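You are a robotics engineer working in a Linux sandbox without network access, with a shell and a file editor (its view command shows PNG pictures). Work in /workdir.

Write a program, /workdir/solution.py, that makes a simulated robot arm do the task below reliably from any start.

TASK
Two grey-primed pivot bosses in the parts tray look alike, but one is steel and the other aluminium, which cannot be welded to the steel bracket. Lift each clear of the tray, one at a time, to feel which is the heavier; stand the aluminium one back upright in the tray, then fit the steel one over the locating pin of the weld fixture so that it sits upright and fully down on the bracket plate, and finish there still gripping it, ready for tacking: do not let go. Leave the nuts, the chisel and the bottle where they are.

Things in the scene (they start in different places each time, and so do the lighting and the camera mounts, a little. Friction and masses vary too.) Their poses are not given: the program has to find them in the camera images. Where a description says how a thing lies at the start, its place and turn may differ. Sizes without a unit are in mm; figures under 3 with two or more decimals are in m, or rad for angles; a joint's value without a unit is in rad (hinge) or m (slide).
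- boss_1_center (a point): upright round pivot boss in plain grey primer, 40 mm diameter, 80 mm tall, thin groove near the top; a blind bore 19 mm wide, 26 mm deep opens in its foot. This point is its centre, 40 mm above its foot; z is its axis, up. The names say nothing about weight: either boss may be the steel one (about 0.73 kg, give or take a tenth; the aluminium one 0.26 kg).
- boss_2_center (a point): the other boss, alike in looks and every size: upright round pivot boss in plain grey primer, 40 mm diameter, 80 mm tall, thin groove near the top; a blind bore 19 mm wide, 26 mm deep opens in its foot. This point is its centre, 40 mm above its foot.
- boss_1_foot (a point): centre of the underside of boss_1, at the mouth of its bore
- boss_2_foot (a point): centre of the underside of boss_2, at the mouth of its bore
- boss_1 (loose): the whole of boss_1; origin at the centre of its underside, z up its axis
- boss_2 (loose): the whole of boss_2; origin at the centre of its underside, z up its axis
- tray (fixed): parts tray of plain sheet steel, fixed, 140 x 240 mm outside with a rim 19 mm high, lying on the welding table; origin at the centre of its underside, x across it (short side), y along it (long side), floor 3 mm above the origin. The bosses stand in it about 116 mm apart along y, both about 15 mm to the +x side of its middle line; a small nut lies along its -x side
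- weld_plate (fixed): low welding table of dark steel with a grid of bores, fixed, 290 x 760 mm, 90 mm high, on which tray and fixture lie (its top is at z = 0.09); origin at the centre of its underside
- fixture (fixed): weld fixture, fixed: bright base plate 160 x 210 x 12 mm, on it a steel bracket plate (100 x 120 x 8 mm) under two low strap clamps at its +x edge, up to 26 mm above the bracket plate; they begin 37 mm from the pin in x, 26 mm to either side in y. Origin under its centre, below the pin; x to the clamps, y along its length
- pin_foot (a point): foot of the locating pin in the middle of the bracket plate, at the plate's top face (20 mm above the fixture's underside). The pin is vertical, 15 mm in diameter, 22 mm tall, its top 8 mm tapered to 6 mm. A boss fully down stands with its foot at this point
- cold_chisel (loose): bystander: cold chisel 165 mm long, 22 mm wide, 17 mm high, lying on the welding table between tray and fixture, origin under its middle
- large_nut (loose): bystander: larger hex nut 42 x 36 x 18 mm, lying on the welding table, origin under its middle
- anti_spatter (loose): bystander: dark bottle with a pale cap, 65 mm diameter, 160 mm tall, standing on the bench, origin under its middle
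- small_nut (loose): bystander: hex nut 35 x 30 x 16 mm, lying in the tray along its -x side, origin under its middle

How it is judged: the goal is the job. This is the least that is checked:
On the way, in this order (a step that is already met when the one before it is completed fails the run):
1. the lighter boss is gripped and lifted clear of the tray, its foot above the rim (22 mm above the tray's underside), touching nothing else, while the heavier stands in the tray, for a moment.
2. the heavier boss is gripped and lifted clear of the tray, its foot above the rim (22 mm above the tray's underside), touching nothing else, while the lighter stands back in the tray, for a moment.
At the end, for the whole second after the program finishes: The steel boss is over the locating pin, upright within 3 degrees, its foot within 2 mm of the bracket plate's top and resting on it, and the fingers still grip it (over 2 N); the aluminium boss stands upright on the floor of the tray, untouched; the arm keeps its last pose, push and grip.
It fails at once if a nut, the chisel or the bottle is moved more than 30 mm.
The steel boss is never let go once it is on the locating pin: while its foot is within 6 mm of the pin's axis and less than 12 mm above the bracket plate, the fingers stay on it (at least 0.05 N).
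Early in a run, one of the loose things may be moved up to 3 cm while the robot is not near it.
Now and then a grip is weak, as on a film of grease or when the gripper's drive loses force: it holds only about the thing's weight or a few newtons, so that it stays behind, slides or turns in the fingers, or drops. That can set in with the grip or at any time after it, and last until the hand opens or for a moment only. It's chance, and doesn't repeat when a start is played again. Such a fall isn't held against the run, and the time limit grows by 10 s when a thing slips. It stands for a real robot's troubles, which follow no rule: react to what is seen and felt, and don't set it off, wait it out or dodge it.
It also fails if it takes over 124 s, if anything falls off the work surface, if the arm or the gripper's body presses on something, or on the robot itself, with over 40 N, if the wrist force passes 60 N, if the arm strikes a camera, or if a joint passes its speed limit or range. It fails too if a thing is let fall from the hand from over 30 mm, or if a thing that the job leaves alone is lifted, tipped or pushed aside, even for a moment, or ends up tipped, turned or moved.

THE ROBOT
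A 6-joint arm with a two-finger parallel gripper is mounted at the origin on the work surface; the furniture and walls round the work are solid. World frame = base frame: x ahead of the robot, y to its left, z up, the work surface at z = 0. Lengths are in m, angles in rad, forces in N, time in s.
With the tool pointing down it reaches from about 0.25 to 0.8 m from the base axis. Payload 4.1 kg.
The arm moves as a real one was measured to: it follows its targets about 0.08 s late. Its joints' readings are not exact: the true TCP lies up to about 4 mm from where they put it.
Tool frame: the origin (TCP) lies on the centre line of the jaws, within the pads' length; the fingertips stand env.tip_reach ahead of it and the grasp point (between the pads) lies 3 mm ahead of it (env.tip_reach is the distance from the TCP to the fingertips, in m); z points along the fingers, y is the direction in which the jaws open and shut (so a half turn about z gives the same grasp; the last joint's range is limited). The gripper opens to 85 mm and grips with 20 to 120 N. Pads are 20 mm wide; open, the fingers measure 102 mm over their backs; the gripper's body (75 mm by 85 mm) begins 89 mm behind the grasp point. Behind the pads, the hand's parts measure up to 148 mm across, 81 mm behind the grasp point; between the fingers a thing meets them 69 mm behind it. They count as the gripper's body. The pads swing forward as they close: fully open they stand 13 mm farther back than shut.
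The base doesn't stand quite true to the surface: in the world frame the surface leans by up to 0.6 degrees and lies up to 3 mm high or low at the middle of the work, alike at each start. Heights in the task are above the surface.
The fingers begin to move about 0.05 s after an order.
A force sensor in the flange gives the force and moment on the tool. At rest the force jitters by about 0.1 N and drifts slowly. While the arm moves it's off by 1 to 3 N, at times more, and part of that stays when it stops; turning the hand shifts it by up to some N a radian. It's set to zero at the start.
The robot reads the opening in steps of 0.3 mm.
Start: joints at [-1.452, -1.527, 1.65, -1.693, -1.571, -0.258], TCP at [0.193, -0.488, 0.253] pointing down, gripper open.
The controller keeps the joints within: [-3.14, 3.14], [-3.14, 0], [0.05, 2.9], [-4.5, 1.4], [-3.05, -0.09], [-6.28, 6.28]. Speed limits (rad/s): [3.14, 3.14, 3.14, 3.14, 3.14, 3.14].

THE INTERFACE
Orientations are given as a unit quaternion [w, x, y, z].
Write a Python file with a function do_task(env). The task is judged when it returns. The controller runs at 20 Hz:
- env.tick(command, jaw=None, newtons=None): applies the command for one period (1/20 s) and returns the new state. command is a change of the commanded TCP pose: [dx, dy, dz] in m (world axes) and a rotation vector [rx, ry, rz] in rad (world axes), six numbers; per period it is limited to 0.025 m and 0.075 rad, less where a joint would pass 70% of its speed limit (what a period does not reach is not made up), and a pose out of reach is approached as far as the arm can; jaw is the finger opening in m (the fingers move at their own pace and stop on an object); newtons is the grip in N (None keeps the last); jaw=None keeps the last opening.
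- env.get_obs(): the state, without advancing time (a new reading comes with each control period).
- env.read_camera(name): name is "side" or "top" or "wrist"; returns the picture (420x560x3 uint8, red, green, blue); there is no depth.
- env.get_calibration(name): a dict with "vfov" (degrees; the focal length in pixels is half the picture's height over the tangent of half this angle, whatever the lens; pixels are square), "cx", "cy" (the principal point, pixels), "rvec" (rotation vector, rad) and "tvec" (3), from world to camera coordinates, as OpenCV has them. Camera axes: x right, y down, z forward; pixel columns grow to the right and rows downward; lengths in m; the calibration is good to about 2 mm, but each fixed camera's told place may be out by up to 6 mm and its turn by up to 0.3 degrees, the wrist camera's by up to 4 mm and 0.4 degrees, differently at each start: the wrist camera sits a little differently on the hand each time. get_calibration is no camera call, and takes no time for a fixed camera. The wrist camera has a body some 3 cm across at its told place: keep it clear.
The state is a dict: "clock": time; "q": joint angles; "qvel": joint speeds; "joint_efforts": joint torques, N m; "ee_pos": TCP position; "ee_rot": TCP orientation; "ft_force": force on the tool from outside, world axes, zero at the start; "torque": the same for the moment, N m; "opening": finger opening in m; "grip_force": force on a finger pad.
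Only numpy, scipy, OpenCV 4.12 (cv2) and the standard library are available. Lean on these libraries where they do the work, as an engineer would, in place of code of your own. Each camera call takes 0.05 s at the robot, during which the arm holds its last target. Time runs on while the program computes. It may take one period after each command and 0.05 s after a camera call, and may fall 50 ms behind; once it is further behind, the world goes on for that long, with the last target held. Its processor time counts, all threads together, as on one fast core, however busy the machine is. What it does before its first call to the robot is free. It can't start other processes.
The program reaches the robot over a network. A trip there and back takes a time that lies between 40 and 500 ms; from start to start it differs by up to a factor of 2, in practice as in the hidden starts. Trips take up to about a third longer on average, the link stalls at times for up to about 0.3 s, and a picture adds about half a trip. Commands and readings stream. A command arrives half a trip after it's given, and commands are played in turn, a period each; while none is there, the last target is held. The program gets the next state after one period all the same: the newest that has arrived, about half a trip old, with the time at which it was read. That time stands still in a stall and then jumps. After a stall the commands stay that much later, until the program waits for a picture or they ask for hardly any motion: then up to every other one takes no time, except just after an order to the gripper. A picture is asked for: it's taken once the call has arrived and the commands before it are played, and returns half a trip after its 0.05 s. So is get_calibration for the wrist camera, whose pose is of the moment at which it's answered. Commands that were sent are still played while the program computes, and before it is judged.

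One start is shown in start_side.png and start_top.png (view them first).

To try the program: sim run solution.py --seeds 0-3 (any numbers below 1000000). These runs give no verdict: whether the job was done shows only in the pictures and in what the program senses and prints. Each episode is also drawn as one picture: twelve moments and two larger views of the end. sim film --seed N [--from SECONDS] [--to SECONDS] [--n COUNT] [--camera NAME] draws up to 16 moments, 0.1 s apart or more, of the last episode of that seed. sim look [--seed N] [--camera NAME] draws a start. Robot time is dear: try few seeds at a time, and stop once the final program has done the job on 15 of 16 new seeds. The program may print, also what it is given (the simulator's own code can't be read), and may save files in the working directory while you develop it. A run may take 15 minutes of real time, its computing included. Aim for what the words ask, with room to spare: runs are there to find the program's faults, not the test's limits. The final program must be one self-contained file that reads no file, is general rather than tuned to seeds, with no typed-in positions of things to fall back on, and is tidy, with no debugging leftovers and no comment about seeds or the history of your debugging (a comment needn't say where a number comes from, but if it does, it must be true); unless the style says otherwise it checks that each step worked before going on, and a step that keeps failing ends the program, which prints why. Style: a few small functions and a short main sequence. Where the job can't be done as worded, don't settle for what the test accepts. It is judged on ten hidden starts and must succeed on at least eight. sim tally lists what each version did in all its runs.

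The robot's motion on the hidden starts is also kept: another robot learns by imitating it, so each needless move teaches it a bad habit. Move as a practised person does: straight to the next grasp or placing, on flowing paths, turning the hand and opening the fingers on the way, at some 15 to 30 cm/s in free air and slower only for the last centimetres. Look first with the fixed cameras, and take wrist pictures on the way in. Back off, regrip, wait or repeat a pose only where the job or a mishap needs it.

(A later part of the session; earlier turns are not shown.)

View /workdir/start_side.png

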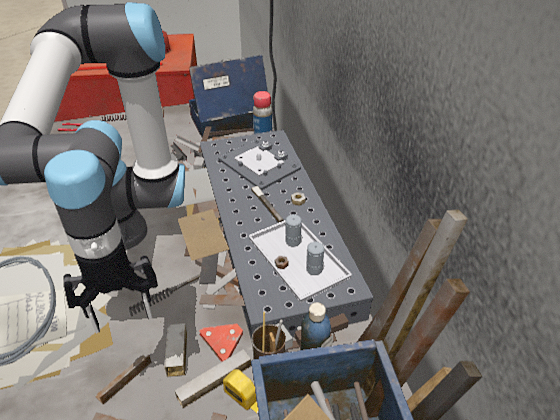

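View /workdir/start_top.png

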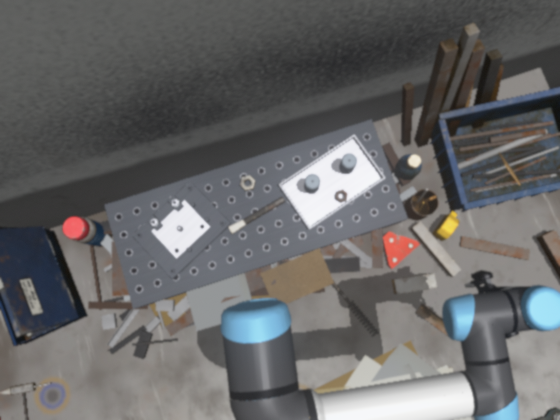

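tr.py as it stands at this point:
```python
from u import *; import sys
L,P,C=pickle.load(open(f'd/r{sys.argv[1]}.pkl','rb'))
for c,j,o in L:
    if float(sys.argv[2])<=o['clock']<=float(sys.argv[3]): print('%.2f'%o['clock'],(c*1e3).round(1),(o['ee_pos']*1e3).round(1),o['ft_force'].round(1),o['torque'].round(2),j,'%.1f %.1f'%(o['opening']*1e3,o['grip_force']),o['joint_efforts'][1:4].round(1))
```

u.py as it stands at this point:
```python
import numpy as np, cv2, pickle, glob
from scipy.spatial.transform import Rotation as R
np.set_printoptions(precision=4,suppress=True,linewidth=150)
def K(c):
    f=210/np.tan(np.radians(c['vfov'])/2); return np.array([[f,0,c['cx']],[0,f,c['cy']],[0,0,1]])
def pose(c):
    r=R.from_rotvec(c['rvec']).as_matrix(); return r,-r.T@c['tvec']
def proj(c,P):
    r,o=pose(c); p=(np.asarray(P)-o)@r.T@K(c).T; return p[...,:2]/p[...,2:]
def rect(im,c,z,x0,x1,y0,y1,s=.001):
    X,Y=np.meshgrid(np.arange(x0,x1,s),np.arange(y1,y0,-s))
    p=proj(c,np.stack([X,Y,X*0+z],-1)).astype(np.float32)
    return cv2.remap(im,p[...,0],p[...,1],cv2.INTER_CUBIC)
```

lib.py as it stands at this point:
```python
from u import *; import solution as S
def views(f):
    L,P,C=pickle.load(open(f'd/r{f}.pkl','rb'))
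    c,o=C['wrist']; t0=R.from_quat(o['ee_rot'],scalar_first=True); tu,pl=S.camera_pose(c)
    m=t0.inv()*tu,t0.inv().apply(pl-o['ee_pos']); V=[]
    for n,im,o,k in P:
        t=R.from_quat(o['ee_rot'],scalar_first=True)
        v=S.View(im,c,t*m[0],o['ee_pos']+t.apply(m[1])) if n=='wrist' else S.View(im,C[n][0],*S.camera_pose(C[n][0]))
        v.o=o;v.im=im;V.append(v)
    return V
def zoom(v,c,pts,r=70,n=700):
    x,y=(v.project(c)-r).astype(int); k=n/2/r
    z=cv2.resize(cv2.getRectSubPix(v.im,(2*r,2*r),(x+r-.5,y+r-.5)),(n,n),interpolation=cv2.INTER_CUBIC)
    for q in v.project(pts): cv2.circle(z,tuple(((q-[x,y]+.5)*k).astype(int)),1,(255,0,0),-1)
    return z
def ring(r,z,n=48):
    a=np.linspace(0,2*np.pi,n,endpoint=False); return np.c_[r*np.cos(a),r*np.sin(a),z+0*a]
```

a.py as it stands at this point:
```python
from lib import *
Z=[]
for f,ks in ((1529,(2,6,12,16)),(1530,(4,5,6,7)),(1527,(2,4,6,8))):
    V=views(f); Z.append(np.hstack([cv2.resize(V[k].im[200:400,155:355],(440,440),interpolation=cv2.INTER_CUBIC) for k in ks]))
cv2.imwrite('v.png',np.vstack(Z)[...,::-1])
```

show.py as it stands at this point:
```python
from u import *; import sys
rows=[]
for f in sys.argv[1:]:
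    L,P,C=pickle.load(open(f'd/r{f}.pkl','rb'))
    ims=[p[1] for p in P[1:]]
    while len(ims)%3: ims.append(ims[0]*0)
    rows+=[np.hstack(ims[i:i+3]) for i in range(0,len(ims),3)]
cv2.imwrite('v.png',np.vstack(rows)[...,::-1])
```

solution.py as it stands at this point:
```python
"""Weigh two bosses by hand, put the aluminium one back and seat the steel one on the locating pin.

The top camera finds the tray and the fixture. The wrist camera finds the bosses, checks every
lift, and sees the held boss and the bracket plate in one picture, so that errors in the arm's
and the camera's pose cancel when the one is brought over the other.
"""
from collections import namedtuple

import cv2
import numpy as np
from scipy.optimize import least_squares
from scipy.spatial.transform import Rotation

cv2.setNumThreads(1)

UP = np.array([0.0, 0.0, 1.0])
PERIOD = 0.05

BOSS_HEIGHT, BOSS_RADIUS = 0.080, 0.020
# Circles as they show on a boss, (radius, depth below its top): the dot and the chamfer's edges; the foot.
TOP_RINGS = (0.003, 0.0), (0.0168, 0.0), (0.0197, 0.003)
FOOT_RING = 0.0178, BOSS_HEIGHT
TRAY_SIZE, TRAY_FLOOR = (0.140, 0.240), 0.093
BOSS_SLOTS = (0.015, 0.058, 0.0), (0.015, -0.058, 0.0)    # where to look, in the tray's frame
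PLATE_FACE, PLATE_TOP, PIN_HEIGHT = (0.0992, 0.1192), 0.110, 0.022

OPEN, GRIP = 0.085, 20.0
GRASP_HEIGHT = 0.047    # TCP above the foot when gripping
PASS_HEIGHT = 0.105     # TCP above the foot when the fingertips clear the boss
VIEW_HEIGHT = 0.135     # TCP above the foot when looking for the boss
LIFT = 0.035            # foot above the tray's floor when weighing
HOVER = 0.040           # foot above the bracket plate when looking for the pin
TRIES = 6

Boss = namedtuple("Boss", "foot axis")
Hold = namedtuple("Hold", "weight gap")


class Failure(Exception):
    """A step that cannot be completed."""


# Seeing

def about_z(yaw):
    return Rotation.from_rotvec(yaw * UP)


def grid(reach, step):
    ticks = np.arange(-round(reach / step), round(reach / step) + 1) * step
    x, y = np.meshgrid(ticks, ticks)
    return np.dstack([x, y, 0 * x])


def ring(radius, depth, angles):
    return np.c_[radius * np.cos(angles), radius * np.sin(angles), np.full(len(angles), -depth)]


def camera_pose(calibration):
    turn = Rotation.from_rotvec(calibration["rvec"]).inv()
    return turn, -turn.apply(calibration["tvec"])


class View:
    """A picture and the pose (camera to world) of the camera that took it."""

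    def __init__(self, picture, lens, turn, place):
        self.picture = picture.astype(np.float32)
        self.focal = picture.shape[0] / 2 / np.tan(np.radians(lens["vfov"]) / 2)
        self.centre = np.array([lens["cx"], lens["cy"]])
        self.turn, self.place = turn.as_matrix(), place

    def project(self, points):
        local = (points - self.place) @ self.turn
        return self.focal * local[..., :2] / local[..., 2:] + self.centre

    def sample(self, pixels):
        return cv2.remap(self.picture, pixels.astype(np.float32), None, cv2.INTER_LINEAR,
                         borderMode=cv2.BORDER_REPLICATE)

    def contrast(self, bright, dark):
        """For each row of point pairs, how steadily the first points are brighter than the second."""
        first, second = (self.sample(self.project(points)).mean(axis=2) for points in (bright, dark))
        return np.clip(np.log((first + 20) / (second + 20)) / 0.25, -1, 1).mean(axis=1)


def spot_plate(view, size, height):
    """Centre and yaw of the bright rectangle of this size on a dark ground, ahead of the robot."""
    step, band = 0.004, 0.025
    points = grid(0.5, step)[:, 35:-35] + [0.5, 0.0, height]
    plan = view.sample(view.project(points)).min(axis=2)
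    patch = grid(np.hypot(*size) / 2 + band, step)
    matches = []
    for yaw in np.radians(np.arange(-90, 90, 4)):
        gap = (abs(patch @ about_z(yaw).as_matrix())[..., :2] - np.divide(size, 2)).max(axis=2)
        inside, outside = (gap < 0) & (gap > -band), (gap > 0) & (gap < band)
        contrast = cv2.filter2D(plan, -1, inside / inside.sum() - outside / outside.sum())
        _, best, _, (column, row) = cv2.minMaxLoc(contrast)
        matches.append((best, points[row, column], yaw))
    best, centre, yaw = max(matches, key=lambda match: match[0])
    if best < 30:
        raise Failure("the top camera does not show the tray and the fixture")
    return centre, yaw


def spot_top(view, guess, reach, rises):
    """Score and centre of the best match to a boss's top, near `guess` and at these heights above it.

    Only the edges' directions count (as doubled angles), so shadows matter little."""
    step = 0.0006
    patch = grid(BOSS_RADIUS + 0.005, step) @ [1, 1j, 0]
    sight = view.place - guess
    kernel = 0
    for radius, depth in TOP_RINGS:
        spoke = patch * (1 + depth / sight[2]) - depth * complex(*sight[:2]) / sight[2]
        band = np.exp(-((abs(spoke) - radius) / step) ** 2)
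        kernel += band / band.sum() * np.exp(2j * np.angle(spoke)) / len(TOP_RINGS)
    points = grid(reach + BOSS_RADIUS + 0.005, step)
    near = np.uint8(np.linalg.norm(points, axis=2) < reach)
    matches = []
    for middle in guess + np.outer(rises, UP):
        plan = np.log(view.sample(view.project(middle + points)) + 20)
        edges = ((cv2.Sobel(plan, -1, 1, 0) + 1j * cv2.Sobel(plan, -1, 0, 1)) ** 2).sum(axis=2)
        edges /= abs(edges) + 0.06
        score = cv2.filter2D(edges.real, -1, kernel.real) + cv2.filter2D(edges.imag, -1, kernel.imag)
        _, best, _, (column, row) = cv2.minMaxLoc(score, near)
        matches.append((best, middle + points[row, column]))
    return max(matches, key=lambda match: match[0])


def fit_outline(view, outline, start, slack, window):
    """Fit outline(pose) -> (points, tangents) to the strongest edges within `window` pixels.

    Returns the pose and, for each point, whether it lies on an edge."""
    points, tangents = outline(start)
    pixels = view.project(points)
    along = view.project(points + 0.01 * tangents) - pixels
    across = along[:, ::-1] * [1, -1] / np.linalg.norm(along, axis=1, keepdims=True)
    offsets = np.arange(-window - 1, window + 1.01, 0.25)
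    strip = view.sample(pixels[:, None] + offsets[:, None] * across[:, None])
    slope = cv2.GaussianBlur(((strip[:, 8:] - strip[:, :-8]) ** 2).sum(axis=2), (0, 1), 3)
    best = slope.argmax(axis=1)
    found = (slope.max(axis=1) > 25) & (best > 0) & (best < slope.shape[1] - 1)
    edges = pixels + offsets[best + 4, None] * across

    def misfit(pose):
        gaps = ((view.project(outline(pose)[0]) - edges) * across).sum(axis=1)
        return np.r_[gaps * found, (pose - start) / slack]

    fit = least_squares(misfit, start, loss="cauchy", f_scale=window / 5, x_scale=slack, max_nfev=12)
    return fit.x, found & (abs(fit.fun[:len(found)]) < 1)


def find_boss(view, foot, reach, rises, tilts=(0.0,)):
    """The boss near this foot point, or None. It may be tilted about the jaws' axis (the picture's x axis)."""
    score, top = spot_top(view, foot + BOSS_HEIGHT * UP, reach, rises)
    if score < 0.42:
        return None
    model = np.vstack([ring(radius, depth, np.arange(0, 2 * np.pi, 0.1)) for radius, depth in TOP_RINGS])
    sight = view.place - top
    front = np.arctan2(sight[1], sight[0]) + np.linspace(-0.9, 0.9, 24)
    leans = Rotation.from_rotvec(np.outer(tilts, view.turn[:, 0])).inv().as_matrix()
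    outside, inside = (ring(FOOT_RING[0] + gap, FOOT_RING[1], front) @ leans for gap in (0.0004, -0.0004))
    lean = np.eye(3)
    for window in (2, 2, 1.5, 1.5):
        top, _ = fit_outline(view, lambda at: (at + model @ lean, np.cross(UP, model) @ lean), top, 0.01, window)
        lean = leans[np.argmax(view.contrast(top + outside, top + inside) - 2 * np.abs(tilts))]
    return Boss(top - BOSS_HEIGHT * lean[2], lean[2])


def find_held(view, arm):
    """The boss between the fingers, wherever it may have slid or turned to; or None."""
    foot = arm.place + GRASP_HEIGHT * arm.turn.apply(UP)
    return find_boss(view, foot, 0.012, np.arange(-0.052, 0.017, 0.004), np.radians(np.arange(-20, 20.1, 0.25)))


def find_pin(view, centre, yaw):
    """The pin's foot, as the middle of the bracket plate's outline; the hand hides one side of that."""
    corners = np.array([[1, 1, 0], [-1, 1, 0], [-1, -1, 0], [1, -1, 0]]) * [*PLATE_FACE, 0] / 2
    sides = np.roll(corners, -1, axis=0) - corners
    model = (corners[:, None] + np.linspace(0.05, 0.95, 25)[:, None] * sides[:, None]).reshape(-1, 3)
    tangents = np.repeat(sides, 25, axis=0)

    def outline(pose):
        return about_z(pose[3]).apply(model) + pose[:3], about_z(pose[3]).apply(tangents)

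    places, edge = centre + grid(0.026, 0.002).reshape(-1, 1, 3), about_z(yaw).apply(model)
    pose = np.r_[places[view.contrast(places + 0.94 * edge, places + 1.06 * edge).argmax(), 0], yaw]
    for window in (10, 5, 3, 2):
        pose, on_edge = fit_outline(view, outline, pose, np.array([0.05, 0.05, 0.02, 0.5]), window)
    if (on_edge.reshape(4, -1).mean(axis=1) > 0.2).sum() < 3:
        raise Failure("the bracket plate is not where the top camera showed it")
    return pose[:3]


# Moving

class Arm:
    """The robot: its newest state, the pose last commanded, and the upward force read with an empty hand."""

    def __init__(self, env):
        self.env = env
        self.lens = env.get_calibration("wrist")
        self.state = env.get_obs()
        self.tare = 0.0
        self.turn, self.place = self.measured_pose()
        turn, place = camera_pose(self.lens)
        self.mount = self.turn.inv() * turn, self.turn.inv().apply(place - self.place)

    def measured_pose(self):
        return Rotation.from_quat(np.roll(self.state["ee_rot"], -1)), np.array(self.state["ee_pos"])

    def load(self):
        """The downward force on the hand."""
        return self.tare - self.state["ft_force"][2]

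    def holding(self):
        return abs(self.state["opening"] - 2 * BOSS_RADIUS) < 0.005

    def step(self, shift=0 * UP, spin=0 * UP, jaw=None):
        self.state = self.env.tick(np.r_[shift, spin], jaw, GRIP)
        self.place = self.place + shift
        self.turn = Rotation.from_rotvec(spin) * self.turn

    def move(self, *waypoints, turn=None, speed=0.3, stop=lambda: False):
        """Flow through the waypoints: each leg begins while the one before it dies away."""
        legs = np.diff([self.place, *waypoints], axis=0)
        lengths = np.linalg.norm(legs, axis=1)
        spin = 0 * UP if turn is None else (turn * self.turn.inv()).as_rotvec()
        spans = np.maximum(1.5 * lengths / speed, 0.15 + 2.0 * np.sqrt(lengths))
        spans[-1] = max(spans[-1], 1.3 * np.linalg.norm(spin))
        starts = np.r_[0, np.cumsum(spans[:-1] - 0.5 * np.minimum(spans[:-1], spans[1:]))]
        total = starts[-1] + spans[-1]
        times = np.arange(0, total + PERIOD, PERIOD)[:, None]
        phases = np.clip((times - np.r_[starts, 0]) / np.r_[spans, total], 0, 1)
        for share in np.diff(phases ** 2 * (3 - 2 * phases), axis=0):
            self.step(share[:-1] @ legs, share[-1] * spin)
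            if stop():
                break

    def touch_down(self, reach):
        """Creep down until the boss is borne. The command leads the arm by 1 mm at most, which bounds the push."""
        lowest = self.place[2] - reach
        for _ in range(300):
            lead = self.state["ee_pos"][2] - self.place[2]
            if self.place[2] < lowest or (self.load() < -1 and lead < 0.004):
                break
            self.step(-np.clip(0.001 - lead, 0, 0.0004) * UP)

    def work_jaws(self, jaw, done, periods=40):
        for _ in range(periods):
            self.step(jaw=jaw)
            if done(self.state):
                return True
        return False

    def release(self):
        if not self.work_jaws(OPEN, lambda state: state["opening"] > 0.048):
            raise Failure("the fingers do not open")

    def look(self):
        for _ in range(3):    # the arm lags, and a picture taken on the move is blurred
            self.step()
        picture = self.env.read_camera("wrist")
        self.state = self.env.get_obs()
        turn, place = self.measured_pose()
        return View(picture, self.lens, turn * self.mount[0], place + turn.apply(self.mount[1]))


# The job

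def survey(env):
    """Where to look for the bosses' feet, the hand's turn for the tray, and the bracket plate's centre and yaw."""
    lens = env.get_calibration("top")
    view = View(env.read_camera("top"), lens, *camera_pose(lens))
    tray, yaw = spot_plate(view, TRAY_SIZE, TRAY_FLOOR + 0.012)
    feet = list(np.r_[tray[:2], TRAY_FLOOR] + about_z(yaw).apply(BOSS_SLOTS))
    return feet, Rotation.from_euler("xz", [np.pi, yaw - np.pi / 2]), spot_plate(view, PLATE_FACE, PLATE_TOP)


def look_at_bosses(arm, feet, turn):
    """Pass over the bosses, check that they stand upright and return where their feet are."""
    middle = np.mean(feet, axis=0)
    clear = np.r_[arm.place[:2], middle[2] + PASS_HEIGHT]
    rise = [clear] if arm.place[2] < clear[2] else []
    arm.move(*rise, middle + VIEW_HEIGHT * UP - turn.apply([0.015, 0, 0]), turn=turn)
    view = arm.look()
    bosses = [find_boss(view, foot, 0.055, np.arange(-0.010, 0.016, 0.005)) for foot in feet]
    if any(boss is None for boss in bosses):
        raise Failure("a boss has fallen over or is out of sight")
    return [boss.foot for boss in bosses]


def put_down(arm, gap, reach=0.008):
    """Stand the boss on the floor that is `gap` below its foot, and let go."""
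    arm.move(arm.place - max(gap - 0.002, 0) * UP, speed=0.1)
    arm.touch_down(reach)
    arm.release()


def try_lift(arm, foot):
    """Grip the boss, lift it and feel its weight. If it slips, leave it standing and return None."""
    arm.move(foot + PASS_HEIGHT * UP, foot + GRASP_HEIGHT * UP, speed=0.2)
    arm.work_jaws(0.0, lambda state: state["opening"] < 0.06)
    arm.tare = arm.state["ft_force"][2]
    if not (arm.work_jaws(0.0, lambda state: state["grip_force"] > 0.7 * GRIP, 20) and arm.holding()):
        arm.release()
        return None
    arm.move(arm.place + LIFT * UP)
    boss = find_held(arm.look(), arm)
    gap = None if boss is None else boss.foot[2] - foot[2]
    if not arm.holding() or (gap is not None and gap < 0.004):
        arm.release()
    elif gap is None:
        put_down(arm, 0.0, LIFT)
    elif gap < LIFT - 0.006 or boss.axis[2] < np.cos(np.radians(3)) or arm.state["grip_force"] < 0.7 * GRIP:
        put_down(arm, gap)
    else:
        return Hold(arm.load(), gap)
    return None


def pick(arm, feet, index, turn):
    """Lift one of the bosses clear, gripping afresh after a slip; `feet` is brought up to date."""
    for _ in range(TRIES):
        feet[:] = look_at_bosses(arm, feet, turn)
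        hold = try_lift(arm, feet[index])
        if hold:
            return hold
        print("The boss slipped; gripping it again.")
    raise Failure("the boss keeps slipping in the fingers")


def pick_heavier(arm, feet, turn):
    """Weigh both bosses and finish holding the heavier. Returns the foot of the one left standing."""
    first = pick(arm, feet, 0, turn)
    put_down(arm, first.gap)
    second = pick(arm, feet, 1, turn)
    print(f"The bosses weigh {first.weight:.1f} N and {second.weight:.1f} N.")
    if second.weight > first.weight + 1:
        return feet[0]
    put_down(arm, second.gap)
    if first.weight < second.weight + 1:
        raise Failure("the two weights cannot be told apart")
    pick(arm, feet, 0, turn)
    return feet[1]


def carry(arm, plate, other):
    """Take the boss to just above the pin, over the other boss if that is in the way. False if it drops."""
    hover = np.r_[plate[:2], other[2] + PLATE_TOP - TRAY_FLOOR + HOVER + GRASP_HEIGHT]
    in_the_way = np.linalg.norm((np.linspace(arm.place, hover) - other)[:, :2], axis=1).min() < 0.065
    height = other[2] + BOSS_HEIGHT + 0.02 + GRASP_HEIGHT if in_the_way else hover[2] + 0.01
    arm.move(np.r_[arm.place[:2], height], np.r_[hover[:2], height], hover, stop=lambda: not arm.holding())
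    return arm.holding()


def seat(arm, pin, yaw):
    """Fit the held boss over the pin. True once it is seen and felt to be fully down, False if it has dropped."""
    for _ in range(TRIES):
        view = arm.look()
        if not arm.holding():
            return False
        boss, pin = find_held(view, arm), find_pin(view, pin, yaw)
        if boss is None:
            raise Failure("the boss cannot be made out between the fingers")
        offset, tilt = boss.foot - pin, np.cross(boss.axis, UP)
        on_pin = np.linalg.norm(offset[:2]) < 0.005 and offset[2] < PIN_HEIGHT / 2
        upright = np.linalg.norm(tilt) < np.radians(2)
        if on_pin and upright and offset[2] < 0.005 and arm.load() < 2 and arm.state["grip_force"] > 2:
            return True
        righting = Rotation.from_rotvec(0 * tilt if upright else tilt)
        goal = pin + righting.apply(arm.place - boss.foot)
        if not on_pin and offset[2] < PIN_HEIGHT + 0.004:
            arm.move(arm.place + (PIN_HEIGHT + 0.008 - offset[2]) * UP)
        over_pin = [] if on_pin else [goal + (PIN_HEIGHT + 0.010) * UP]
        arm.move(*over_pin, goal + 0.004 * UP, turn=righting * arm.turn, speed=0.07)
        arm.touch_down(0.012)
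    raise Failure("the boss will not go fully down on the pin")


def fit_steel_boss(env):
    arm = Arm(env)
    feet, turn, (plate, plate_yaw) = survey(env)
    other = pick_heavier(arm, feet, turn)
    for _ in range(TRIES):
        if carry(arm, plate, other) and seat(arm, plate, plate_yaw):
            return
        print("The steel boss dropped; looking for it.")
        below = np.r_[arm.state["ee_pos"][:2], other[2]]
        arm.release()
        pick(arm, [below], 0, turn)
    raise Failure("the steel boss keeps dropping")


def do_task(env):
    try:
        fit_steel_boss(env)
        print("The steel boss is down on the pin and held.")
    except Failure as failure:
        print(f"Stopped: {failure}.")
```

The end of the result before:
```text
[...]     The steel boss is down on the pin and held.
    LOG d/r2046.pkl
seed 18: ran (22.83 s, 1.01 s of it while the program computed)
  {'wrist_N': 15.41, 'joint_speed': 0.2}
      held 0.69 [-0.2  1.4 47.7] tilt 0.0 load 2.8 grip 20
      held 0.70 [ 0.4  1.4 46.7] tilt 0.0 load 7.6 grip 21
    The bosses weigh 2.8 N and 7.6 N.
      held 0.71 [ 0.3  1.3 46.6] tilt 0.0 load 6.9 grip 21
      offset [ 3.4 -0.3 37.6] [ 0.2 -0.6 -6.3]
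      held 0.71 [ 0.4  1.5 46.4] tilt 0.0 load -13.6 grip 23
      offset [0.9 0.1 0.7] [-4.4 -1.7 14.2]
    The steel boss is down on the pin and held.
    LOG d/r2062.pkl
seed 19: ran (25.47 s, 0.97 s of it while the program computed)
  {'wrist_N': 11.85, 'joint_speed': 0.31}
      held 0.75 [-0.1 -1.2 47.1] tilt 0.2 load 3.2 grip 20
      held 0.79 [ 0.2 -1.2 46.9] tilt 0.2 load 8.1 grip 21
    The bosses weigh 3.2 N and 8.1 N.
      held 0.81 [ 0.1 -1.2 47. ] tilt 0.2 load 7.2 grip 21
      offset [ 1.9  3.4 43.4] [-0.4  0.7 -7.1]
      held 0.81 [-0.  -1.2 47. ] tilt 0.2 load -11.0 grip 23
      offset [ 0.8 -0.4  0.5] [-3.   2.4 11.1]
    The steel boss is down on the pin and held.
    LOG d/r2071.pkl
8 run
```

```bash
cd /workdir; python3 - <<'E'
s=open('/workdir/solution.py').read()
s=s.replace('''    """Weigh both bosses and finish holding the heavier. Returns the foot of the one left standing."""
''','''    """Weigh both bosses and finish holding the heavier.

    Returns the foot of the one left standing, and the weight halfway between the two."""
''').replace('''    if second.weight > first.weight + 1:
        return feet[0]
''','''    halfway = (first.weight + second.weight) / 2
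    if second.weight > first.weight + 1:
        return feet[0], halfway
''').replace("    return feet[1]\n","    return feet[1], halfway\n").replace("    other = pick_heavier","    other, halfway = pick_heavier").replace('''        pick(arm, [below], 0, turn)
''','''        hold = pick(arm, [below], 0, turn)
        if hold.weight < halfway:
            put_down(arm, hold.gap)
            raise Failure("the boss found there is the aluminium one")
''')
open('/workdir/solution.py','w').write(s)
E
cat > inj.py <<'E'
_carry=carry
def carry(arm,plate,other):
    if not hasattr(arm,'inj'):
        arm.inj=0; st=arm.step
        def step(shift=0*UP,spin=0*UP,jaw=None):
            arm.inj+=1
            if AT<=arm.inj<AT+N: jaw=.046
            elif arm.inj==AT+N: jaw=0.
            st(shift,spin,jaw)
        arm.step=step
    return _carry(arm,plate,other)
E
t(){ (cat solution.py rec.py; echo "AT,N=$2,$3"; cat inj.py) > dev.py; sim run dev.py --seeds $1 | grep -v -e "^    pic" -e printed:; }; t 9 3 5; t 14 25 5; t 19 52 3
```

```text
seed 9: ran (26.37 s, 1.06 s of it while the program computed)
  peaks (forces smoothed over 0.04 s; joint_speed as a share of its limit): {'wrist_N': 12.89, 'joint_speed': 0.3}
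      held 0.79 [-0.3  2.4 47.5] tilt 0.2 load 3.6 grip 23
      held 0.80 [ 0.1  2.4 47.1] tilt 0.2 load 7.5 grip 21
    The bosses weigh 3.6 N and 7.5 N.
    The steel boss dropped; looking for it.
      held 0.79 [ 0.   2.4 47.3] tilt 0.2 load 7.5 grip 21
      held 0.80 [ 0.1  2.4 47.2] tilt 0.2 load 7.3 grip 21
      offset [ 6.1 -0.  42.9] [-0.2  0.8 -7.3]
      held 0.78 [-0.1  2.5 47.3] tilt 0.2 load -12.3 grip 23
      offset [ 0.8 -0.3  0.6] [-3.1  1.6 12.2]
    The steel boss is down on the pin and held.
    LOG d/r2157.pkl
seed 9 drawn, picture: /workdir/pics/film_26_9.png
1 run
seed 14: ran (27.32 s, 1.1 s of it while the program computed)
  peaks (forces smoothed over 0.04 s; joint_speed as a share of its limit): {'wrist_N': 9.06, 'joint_speed': 0.3}
      held 0.72 [ 0.   1.8 56.3] tilt 0.0 load 2.4 grip 26
    The boss slipped; gripping it again.
      held 0.72 [-0.3  1.8 47.6] tilt 0.0 load 3.0 grip 20
      held 0.73 [ 0.   1.7 47.1] tilt 0.0 load 7.0 grip 21
    The bosses weigh 3.0 N and 7.0 N.
    The steel boss dropped; looking for it.
      lowscore 0.26
    Stopped: a boss has fallen over or is out of sight.
    LOG d/r2182.pkl
seed 14 drawn, picture: /workdir/pics/film_27_14.png
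1 run
seed 19: stopped at 21.48 s: the force at the wrist passed 60 N (21.48 s, 0.89 s of it while the program computed)
  peaks (forces smoothed over 0.04 s; joint_speed as a share of its limit): {'wrist_N': 60.1, 'joint_speed': 0.31}
      held 0.75 [-0.1 -1.2 47.3] tilt 0.2 load 3.2 grip 20
      held 0.79 [ 0.2 -1.2 46.9] tilt 0.2 load 7.8 grip 21
    The bosses weigh 3.2 N and 7.8 N.
      held 0.81 [-0.1 -1.2 46.9] tilt 0.0 load 7.2 grip 21
      offset [ 1.7  3.6 43.6] [-0.6  0.5 -7. ]
    LOG d/r2217.pkl
seed 19 drawn, picture: /workdir/pics/film_28_19.png
1 run
```

```bash
cd /workdir; python3 tr.py 2217 20.2 22 | cut -c1-118; cp pics/film_27_14.png v.png; python3 - <<'E'
from u import *
for f in sorted(glob.glob('d/r*.pkl')):
    L,P,C=pickle.load(open(f,'rb'))
    print(f[2:7],'max pose err at pictures %.1f'%(1e3*max(np.linalg.norm(L[k-1][0]-o['ee_pos']) for n,im,o,k in P[1:])),end=' ')
    t0=None;ev=False
    for c,j,o in L:
        g=o['grip_force']
        if j==0.085 or o['opening']>.045: t0=None if o['opening']>.045 else t0
        if t0 is None and g>15: t0=o['clock'];g0=g;ev=False
        elif t0 and not ev and j!=.085 and abs(o['ft_force'][2])<10 and (g<16 or g>g0+5): ev=True; print('event@%.2f'%(o['clock']-t0),end=' ')
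    print()
E
```

View /workdir/v.png

```text
20.29 [ 487.9 -156.2  198.6] [ 487.7 -155.8  198.6] [-0.6  0.6 -7.2] [ 0.02 -0.01  0.01] None 39.6 21.1 [-27.3 -26.   
20.34 [ 487.7 -156.6  197.1] [ 487.7 -155.8  198.6] [-0.6  0.7 -7.2] [ 0.01 -0.   -0.01] None 39.6 21.1 [-27.5 -25.9  
20.39 [ 487.4 -157.3  195. ] [ 487.7 -155.8  198.6] [-0.9  0.7 -7.5] [ 0.01 -0.01 -0.01] 0.046 39.6 21.1 [-27.3 -25.9 
20.44 [ 487.  -158.   192.7] [ 487.7 -155.8  198.6] [-0.5  0.6 -7.1] [-0.   -0.01  0.  ] 0.046 39.6 21.1 [-27.4 -25.9 
20.48 [ 486.7 -158.7  189.6] [ 487.7 -155.8  198.6] [-0.5  0.7 -7.3] [0.02 0.01 0.  ] 0.046 39.6 21.1 [-27.3 -26.   -3
20.54 [ 486.5 -159.3  186. ] [ 487.7 -155.8  198.6] [-0.7  0.7 -7. ] [-0.    0.01  0.  ] 0.0 39.6 21.1 [-27.3 -26.   -
20.59 [ 486.3 -159.6  182.5] [ 487.7 -155.8  198.6] [-0.5  0.7 -7.2] [ 0.03 -0.01  0.  ] None 39.6 21.1 [-27.3 -26.   
20.64 [ 486.3 -159.6  179.4] [ 487.7 -155.8  198.6] [-0.6  0.5 -7.3] [0.01 0.01 0.  ] None 39.6 21.1 [-27.4 -26.   -3.
20.69 [ 486.3 -159.6  176.1] [ 487.7 -155.8  198.5] [-0.6  0.5 -7.1] [ 0.04  0.   -0.  ] None 39.6 21.1 [-26.7 -25.1  
20.74 [ 486.3 -159.6  172.6] [ 487.7 -156.   198.1] [-0.5  0.5 -6.6] [ 0.05 -0.03 -0.01] None 39.6 21.1 [-26.2 -24.1  
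20.79 [ 486.3 -159.6  169.2] [ 487.5 -156.3  197. ] [-0.5  1.4 -5.8] [0.06 0.01 0.01] None 40.1 10.9 [-26.3 -24.5  -3.
20.83 [ 486.3 -159.6  166. ] [ 487.4 -156.9  195.7] [-0.5  1.3  0.3] [-0.01 -0.03  0.01] None 45.1 0.0 [-22.5 -21.1  -
20.89 [ 486.3 -159.6  163.2] [ 487.2 -157.8  193.4] [0.  0.9 0.8] [-0.   -0.01 -0.  ] None 46.0 0.0 [-22.6 -20.9  -2.5
20.94 [ 486.3 -159.6  161.1] [ 486.8 -158.7  190.7] [-0.3 -0.2 -0.3] [-0.11  0.02 -0.01] None 45.4 0.0 [-23.4 -21.3  -
20.99 [ 486.3 -159.6  159.9] [ 486.6 -159.2  187.4] [-1.9  4.5 19.5] [0.98 0.31 0.05] None 39.0 12.8 [-22.1 -20.9  -2.
21.04 [ 486.3 -159.6  159.6] [ 487.2 -159.8  185.5] [-6.5  5.4 35.4] [1.47 1.78 0.06] None 38.7 18.9 [-4.6 -7.4 -1. ]
21.08 [ 486.3 -159.6  159.6] [ 487.4 -160.1  183.6] [-5.4  4.5 37.8] [1.1  1.39 0.1 ] None 38.7 19.9 [-5.  -7.1 -0.5]
21.14 [ 486.3 -159.6  159.6] [ 487.7 -160.4  180.7] [-4.2  3.5 41.6] [0.65 1.15 0.1 ] None 38.7 21.5 [-2.8 -4.   0.3]
21.19 [ 486.3 -159.6  159.6] [ 487.9 -160.7  177.8] [-4.   2.8 44.5] [0.36 1.01 0.11] None 38.7 23.1 [-1.7 -2.5  0.9]
21.23 [ 486.3 -159.6  159.6] [ 488.1 -160.8  175.2] [-3.8  2.3 46.8] [0.18 0.99 0.12] None 38.7 24.6 [-0.7 -1.5  1.4]
r1349 max pose err at pictures 0.8 
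r1350 max pose err at pictures 2.8 event@0.05 
r1459 max pose err at pictures 0.0 
r1526 max pose err at pictures 1.4 
r1527 max pose err at pictures 0.7 
r1529 max pose err at pictures 0.7 
r1530 max pose err at pictures 3.1 
r1710 max pose err at pictures 0.8 event@0.25 event@0.19 
r1713 max pose err at pictures 0.8 
r1715 max pose err at pictures 0.8 
r1716 max pose err at pictures 0.9 
r1757 max pose err at pictures 0.9 event@0.60 event@0.20 
r1766 max pose err at pictures 0.8 
r1965 max pose err at pictures 0.8 event@0.69 
r1966 max pose err at pictures 0.8 event@0.20 
r1967 max pose err at pictures 0.9 
r1970 max pose err at pictures 0.8 event@0.55 
r2028 max pose err at pictures 0.8 
r2046 max pose err at pictures 0.8 event@3.35 
r2062 max pose err at pictures 0.9 
r2071 max pose err at pictures 0.8 
r2157 max pose err at pictures 0.9 event@1.68 
r2182 max pose err at pictures 0.7 event@0.20 event@2.83 
r2217 max pose err at pictures 0.7 event@5.19
```

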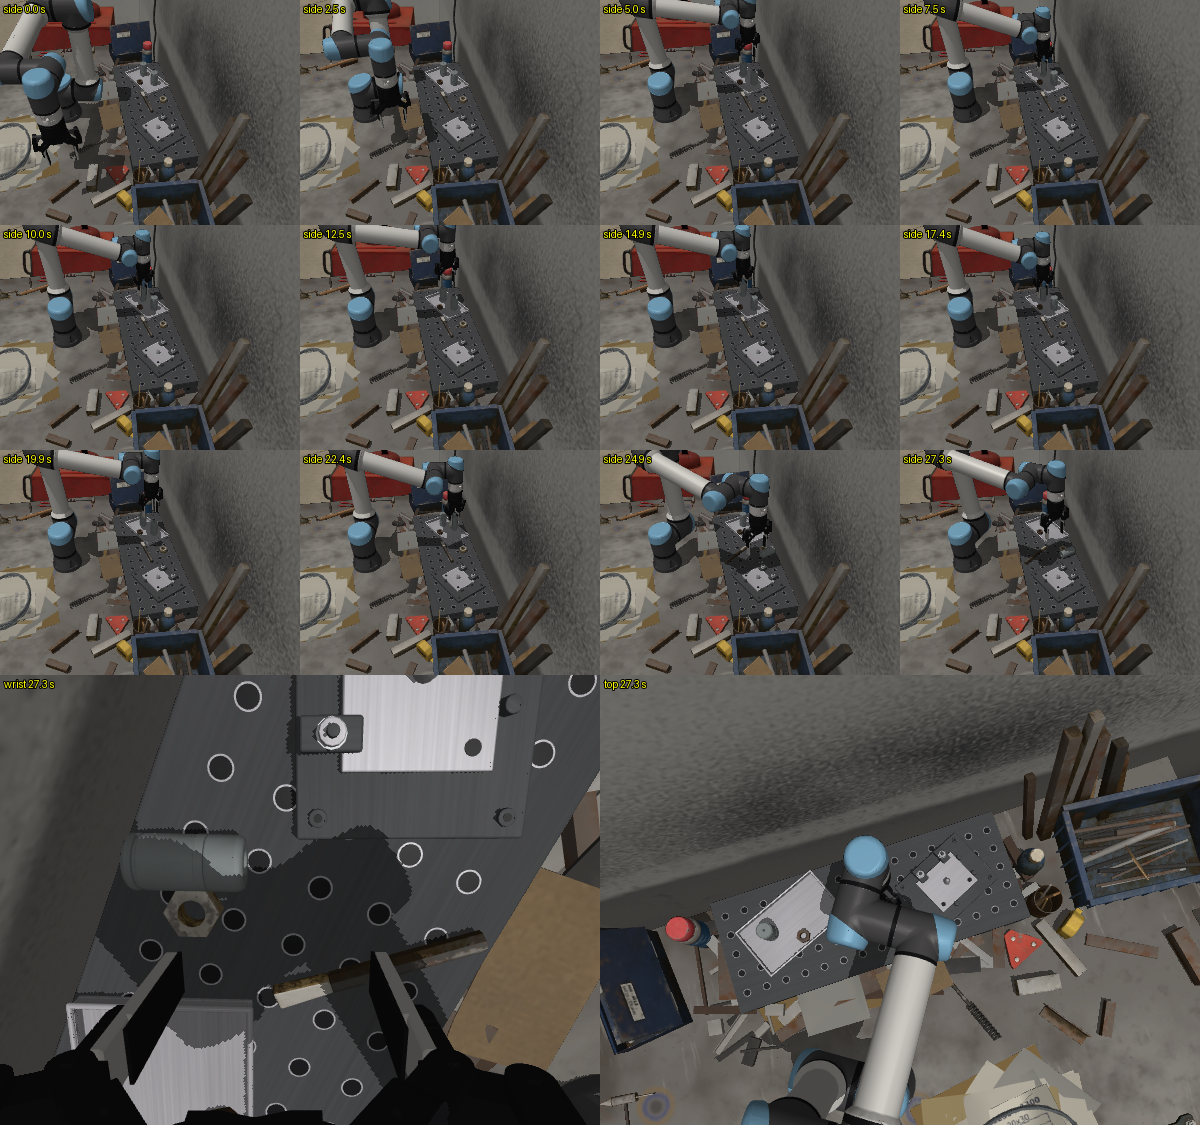

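```bash
cd /workdir; python3 - <<'E'
s=open('/workdir/solution.py').read()
a=s.index('    def touch_down'); b=s.index('        for _ in range(300)')
s=s[:a]+'''    def touch_down(self, *waypoints, reach, turn=None):
        """Lower the boss through the waypoints, unless it slips or strikes, then creep on until it is borne.

        While creeping, the command leads the arm by 1 mm at most, which bounds the push."""
        grip, lowest = self.state["grip_force"], waypoints[-1][2] - reach
        self.move(*waypoints, turn=turn, speed=0.05,
                  stop=lambda: self.load() < -5 or abs(self.state["grip_force"] - grip) > 4)
'''+s[b:]
s=s.replace('''    arm.move(arm.place - max(gap - 0.002, 0) * UP, speed=0.1)
    arm.touch_down(reach)
''','''    arm.touch_down(arm.place - max(gap - 0.002, 0) * UP, reach=reach)
''').replace('''        arm.move(*over_pin, goal + 0.004 * UP, turn=righting * arm.turn, speed=0.07)
        arm.touch_down(0.012)
''','''        arm.touch_down(*over_pin, goal + 0.004 * UP, reach=0.012, turn=righting * arm.turn)
''')
open('/workdir/solution.py','w').write(s)
E
t(){ (cat solution.py rec.py; echo "AT,N=$2,$3"; cat inj.py) > dev.py; sim run dev.py --seeds $1 | grep -v -e "^    pic" -e printed:; }; t 19 52 3; t 19 46 3
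```

```text
seed 19: ran (24.06 s, 0.94 s of it while the program computed)
  peaks (forces smoothed over 0.04 s; joint_speed as a share of its limit): {'wrist_N': 46.93, 'joint_speed': 0.31}
      held 0.75 [-0.1 -1.2 47.2] tilt 0.2 load 2.7 grip 20
      held 0.79 [ 0.2 -1.2 47. ] tilt 0.2 load 7.9 grip 21
    The bosses weigh 2.7 N and 7.9 N.
      held 0.81 [ 0.1 -1.2 47.2] tilt 0.2 load 7.4 grip 21
      offset [ 1.9  3.4 43.1] [-0.3  1.1 -7.5]
      held 0.78 [-0.4 -1.3 72.1] tilt 0.2 load -45.4 grip 24
      offset [ 2.1 -1.1  0.6] [-6.   3.3 45.3]
    The steel boss is down on the pin and held.
    LOG d/r2289.pkl
seed 19 drawn, picture: /workdir/pics/film_29_19.png
1 run
seed 19: ran (22.08 s, 0.85 s of it while the program computed)
  peaks (forces smoothed over 0.04 s; joint_speed as a share of its limit): {'wrist_N': 8.51, 'joint_speed': 0.31}
      held 0.75 [-0.1 -1.2 47.2] tilt 0.2 load 3.2 grip 20
      held 0.77 [ 0.3 -1.3 49.1] tilt 0.2 load 7.9 grip 28
    The bosses weigh 3.2 N and 7.9 N.
      held 0.77 [-0.6  2.  90.4] tilt 1.7 load -5.4 grip 21
      offset [-0.7  1.6  0.5] [-3.9 -1.6  5.1]
    The steel boss is down on the pin and held.
    LOG d/r2311.pkl
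seed 19 drawn, picture: /workdir/pics/film_30_19.png
1 run
```

```bash
cd /workdir; python3 - <<'E'
s=open('/workdir/solution.py').read()
s=s.replace('''PLATE_FACE, PLATE_TOP, PIN_HEIGHT = (0.0992, 0.1192), 0.110, 0.022
''','''PLATE_FACE = 0.0992, 0.1192    # the bracket plate's bright face, as it shows in pictures
PLATE_TOP, PIN_HEIGHT = 0.110, 0.022
''')
open('/workdir/solution.py','w').write(s)
E
sim run solution.py --seeds 100-107 | tee final.log | grep -v -e printed: -e drawn
```

```text
seed 100: ran (32.47 s, 1.19 s of it while the program computed)
  peaks (forces smoothed over 0.04 s; joint_speed as a share of its limit): {'wrist_N': 14.77, 'joint_speed': 0.32}
    The bosses weigh 8.1 N and 3.2 N.
    The steel boss is down on the pin and held.
seed 101: ran (27.72 s, 1.2 s of it while the program computed)
  peaks (forces smoothed over 0.04 s; joint_speed as a share of its limit): {'wrist_N': 14.88, 'joint_speed': 0.22}
    The bosses weigh 8.0 N and 2.9 N.
    The steel boss is down on the pin and held.
seed 102: ran (34.76 s, 1.15 s of it while the program computed)
  peaks (forces smoothed over 0.04 s; joint_speed as a share of its limit): {'wrist_N': 14.17, 'joint_speed': 0.31}
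    The bosses weigh 7.0 N and 3.7 N.
    The steel boss is down on the pin and held.
seed 103: ran (23.35 s, 0.92 s of it while the program computed)
  peaks (forces smoothed over 0.04 s; joint_speed as a share of its limit): {'wrist_N': 10.27, 'joint_speed': 0.31}
    The bosses weigh 2.3 N and 6.6 N.
    The steel boss is down on the pin and held.
seed 104: ran (34.04 s, 1.14 s of it while the program computed)
  peaks (forces smoothed over 0.04 s; joint_speed as a share of its limit): {'wrist_N': 13.82, 'joint_speed': 0.31}
    The bosses weigh 7.6 N and 3.3 N.
    The steel boss is down on the pin and held.
seed 105: ran (23.53 s, 0.92 s of it while the program computed)
  peaks (forces smoothed over 0.04 s; joint_speed as a share of its limit): {'wrist_N': 8.49, 'joint_speed': 0.31}
    The bosses weigh 2.8 N and 8.3 N.
    The steel boss is down on the pin and held.
seed 106: ran (30.08 s, 1.14 s of it while the program computed)
  peaks (forces smoothed over 0.04 s; joint_speed as a share of its limit): {'wrist_N': 14.35, 'joint_speed': 0.22}
    The bosses weigh 8.3 N and 2.9 N.
    The steel boss is down on the pin and held.
seed 107: ran (34.4 s, 1.2 s of it while the program computed)
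  peaks (forces smoothed over 0.04 s; joint_speed as a share of its limit): {'wrist_N': 13.39, 'joint_speed': 0.31}
    The bosses weigh 7.7 N and 2.3 N.
    The steel boss is down on the pin and held.
8 run
```

```bash
cd /workdir; sim run solution.py --seeds 108-115 | tee -a final.log | grep -v -e printed: -e drawn; python3 - <<'E'
import cv2,numpy as np,re
F=re.findall(r'picture: (\S+)',open('final.log').read())
I=[cv2.resize(cv2.imread(f)[675:],(640,240),interpolation=cv2.INTER_AREA) for f in F]
while len(I)%3: I.append(I[0]*0)
cv2.imwrite('v.png',np.vstack([np.hstack(I[i:i+3]) for i in range(0,len(I),3)]))
E
sim tally
```

View /workdir/v.png

```text
seed 108: ran (30.17 s, 1.19 s of it while the program computed)
  peaks (forces smoothed over 0.04 s; joint_speed as a share of its limit): {'wrist_N': 14.85, 'joint_speed': 0.27}
    The bosses weigh 6.9 N and 3.0 N.
    The steel boss is down on the pin and held.
seed 109: ran (22.73 s, 0.92 s of it while the program computed)
  peaks (forces smoothed over 0.04 s; joint_speed as a share of its limit): {'wrist_N': 15.85, 'joint_speed': 0.21}
    The bosses weigh 3.2 N and 7.8 N.
    The steel boss is down on the pin and held.
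seed 110: ran (31.43 s, 1.18 s of it while the program computed)
  peaks (forces smoothed over 0.04 s; joint_speed as a share of its limit): {'wrist_N': 14.52, 'joint_speed': 0.23}
    The bosses weigh 7.2 N and 2.4 N.
    The steel boss is down on the pin and held.
seed 111: ran (24.71 s, 0.95 s of it while the program computed)
  peaks (forces smoothed over 0.04 s; joint_speed as a share of its limit): {'wrist_N': 12.96, 'joint_speed': 0.29}
    The bosses weigh 2.7 N and 8.2 N.
    The steel boss is down on the pin and held.
seed 112: ran (30.06 s, 1.22 s of it while the program computed)
  peaks (forces smoothed over 0.04 s; joint_speed as a share of its limit): {'wrist_N': 13.65, 'joint_speed': 0.27}
    The bosses weigh 6.7 N and 2.5 N.
    The steel boss is down on the pin and held.
seed 113: ran (29.37 s, 1.16 s of it while the program computed)
  peaks (forces smoothed over 0.04 s; joint_speed as a share of its limit): {'wrist_N': 13.82, 'joint_speed': 0.28}
    The bosses weigh 6.4 N and 3.8 N.
    The steel boss is down on the pin and held.
seed 114: ran (31.56 s, 1.14 s of it while the program computed)
  peaks (forces smoothed over 0.04 s; joint_speed as a share of its limit): {'wrist_N': 14.96, 'joint_speed': 0.31}
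    The bosses weigh 8.3 N and 2.7 N.
    The steel boss is down on the pin and held.
seed 115: ran (23.31 s, 0.86 s of it while the program computed)
  peaks (forces smoothed over 0.04 s; joint_speed as a share of its limit): {'wrist_N': 14.04, 'joint_speed': 0.2}
    The bosses weigh 3.6 N and 7.3 N.
    The steel boss is down on the pin and held.
8 run
versions 1-1: 2 runs
version 2, probe.py: 2 runs, on seeds 11-12; peak wrist force 2 N, highest fall 0 mm, largest shift of a thing to be left alone 0 mm
version 3, dev.py: 2 runs, on seeds 0-1; peak wrist force 40 N, highest fall 1 mm, largest shift of a thing to be left alone 463 mm
version 4, dev.py: 1 runs, on seeds 1; peak wrist force 1 N, highest fall 0 mm, largest shift of a thing to be left alone 0 mm
version 5, dev.py: 4 runs, on seeds 2-5; peak wrist force 32 N, highest fall 25 mm, largest shift of a thing to be left alone 378 mm
version 6, dev.py: 6 runs, on seeds 6-11; peak wrist force 40 N, highest fall 1 mm, largest shift of a thing to be left alone 480 mm
version 7, dev.py: 8 runs, on seeds 12-19; peak wrist force 17 N, highest fall 1 mm, largest shift of a thing to be left alone 478 mm
version 8, dev.py: 1 runs, on seeds 9; peak wrist force 13 N, highest fall 24 mm, largest shift of a thing to be left alone 289 mm
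version 9, dev.py: 1 runs, on seeds 14; peak wrist force 9 N, highest fall 33 mm, largest shift of a thing to be left alone 191 mm
version 10, dev.py: 1 runs, on seeds 19; peak wrist force 60 N, highest fall 23 mm, largest shift of a thing to be left alone 371 mm
version 11, dev.py: 1 runs, on seeds 19; peak wrist force 47 N, highest fall 27 mm, largest shift of a thing to be left alone 371 mm
version 12, dev.py: 1 runs, on seeds 19; peak wrist force 8 N, highest fall 20 mm, largest shift of a thing to be left alone 370 mm
version 13, solution.py as it stands: 16 runs, on seeds 100-115; peak wrist force 16 N, highest fall 1 mm, largest shift of a thing to be left alone 525 mm
```

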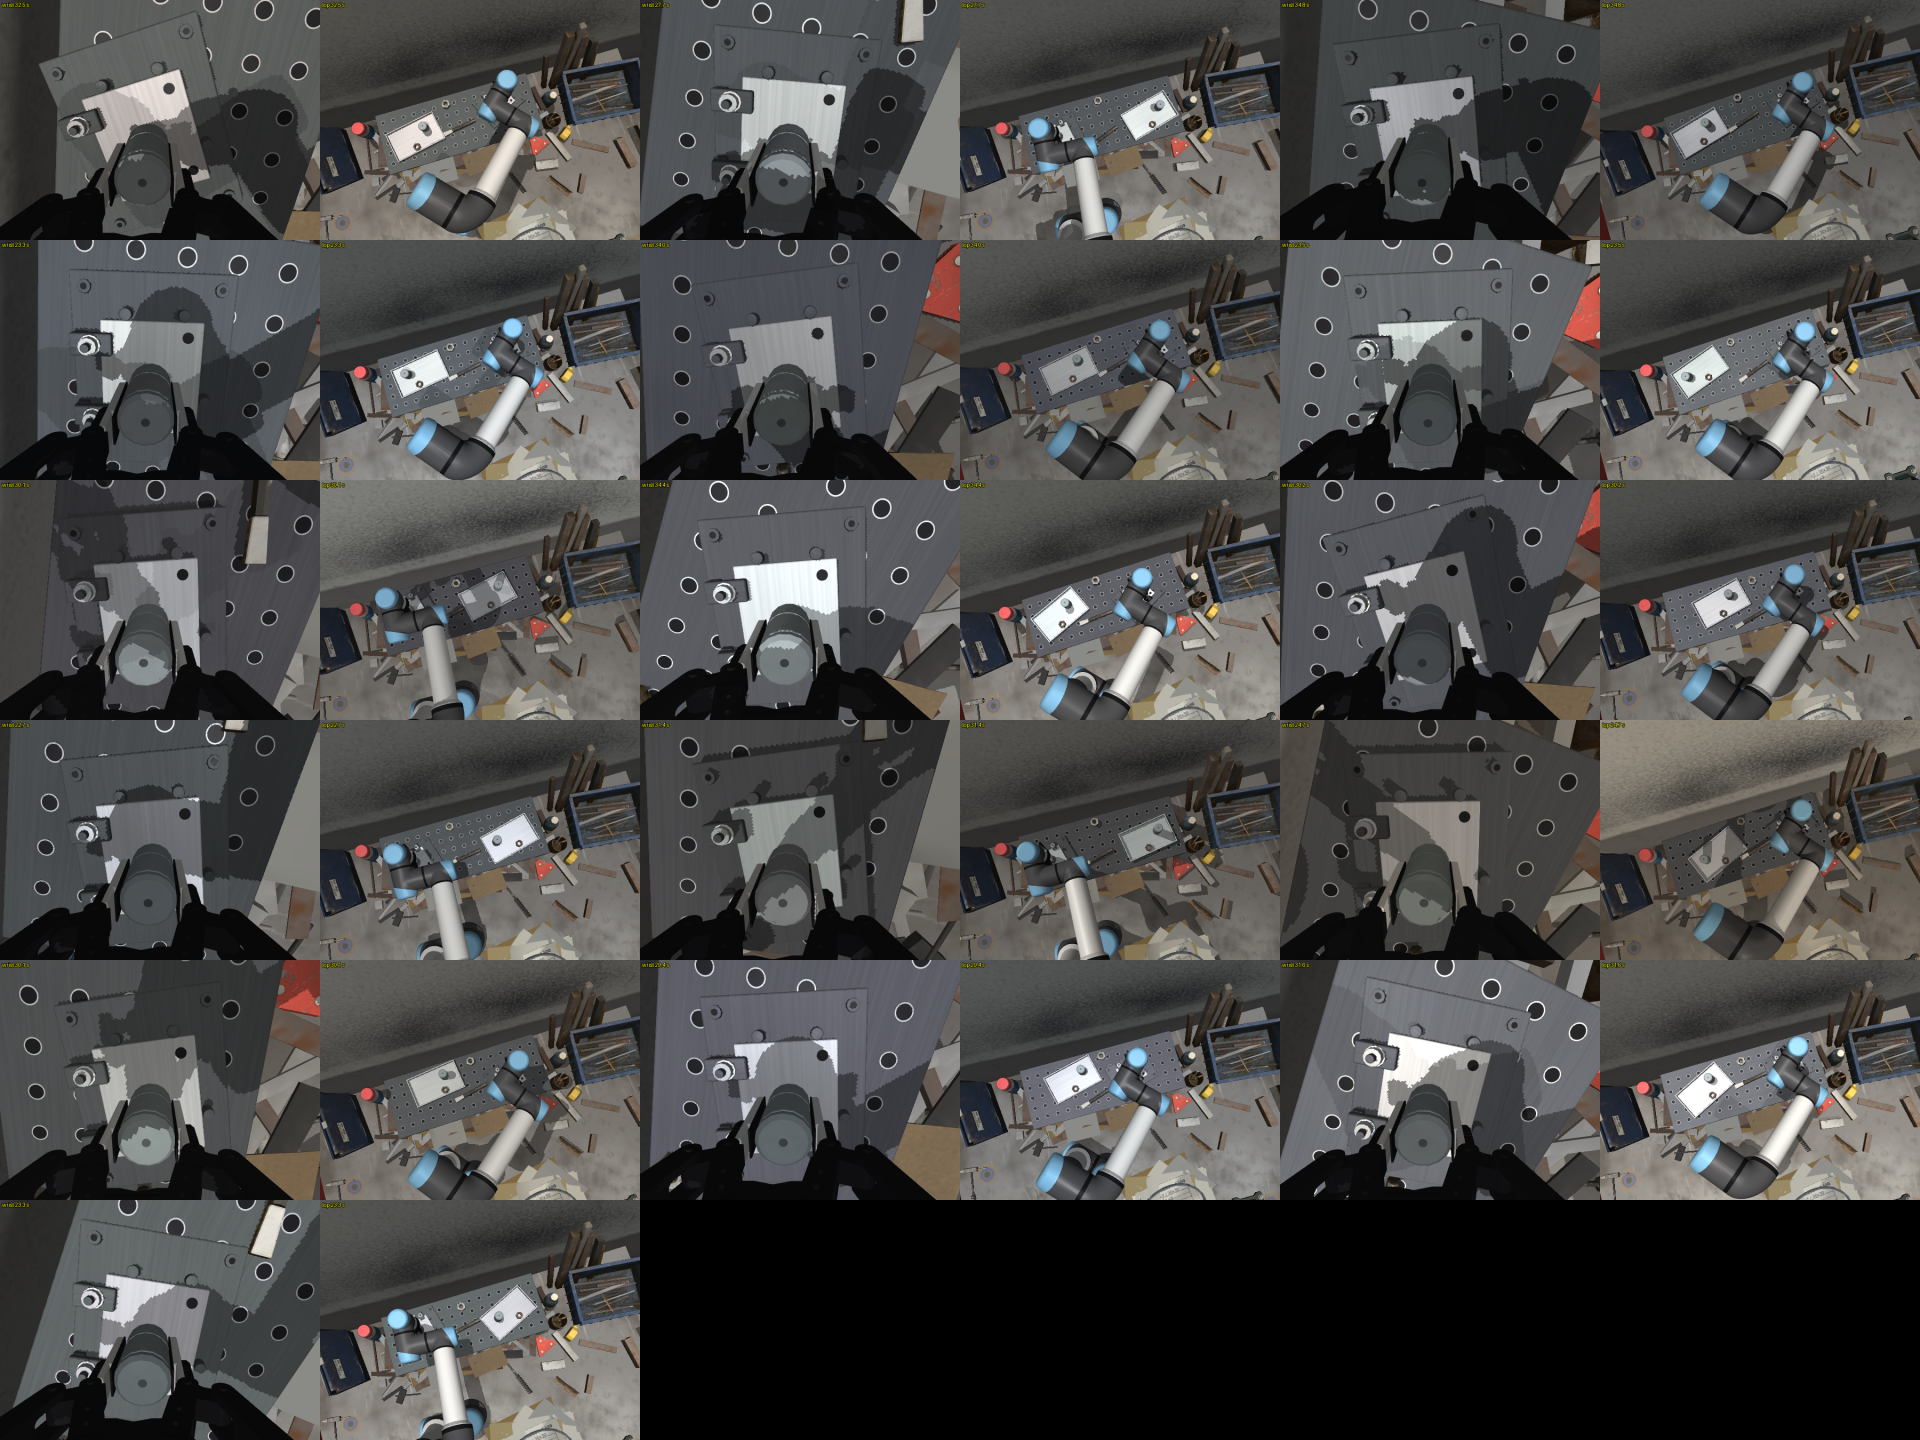

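```bash
cd /workdir; for s in $(seq 100 179); do p=$(sim look --seed $s --camera top | awk '{print $2}'); mv $p d/top$s.png; done; cat > a.py <<'E'
from lib import *
for f in (2157,2217,2289):
    L,P,C=pickle.load(open(f'd/r{f}.pkl','rb'))
    g=[c for c,j,o in L if j==0.0 and o['opening']>.06 and c[2]<.16]
    k=[i for i in range(len(g)) if i==0 or np.linalg.norm(g[i]-g[i-1])>.05]
    print(f,'grasp-to-end distances',[round(1e3*np.linalg.norm(g[i]-L[-1][0])) for i in k])
c=pickle.load(open(sorted(glob.glob('d/s*.pkl'))[0],'rb'))['top'][1]
src=open('solution.py').read().replace('if best < 30:','if False:').replace('return centre, yaw','return centre, yaw, best'); N={}; exec(src,N)
for s in range(100,180):
    v=N['View'](cv2.imread(f'd/top{s}.png')[...,::-1],c,*S.camera_pose(c))
    a=N['spot_plate'](v,S.TRAY_SIZE,.105);b=N['spot_plate'](v,S.PLATE_FACE,.11); d=np.linalg.norm(a[0]-b[0])
    if min(a[2],b[2])<55 or not .28<d<.55 or not(.3<a[1]<.85 and .3<b[1]<.85): print(s,a[0][:2],round(a[1],2),round(a[2]),b[0][:2],round(b[1],2),round(b[2]),round(d,2))
E
python3 a.py
```

```text
2157 grasp-to-end distances [402, 288]
2217 grasp-to-end distances [472, 372]
2289 grasp-to-end distances [473, 373]
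113 [0.46  0.188] 0.52 95 [ 0.492 -0.088] 0.52 88 0.28
122 [0.408 0.22 ] 0.73 92 [ 0.464 -0.052] 0.45 89 0.28
```

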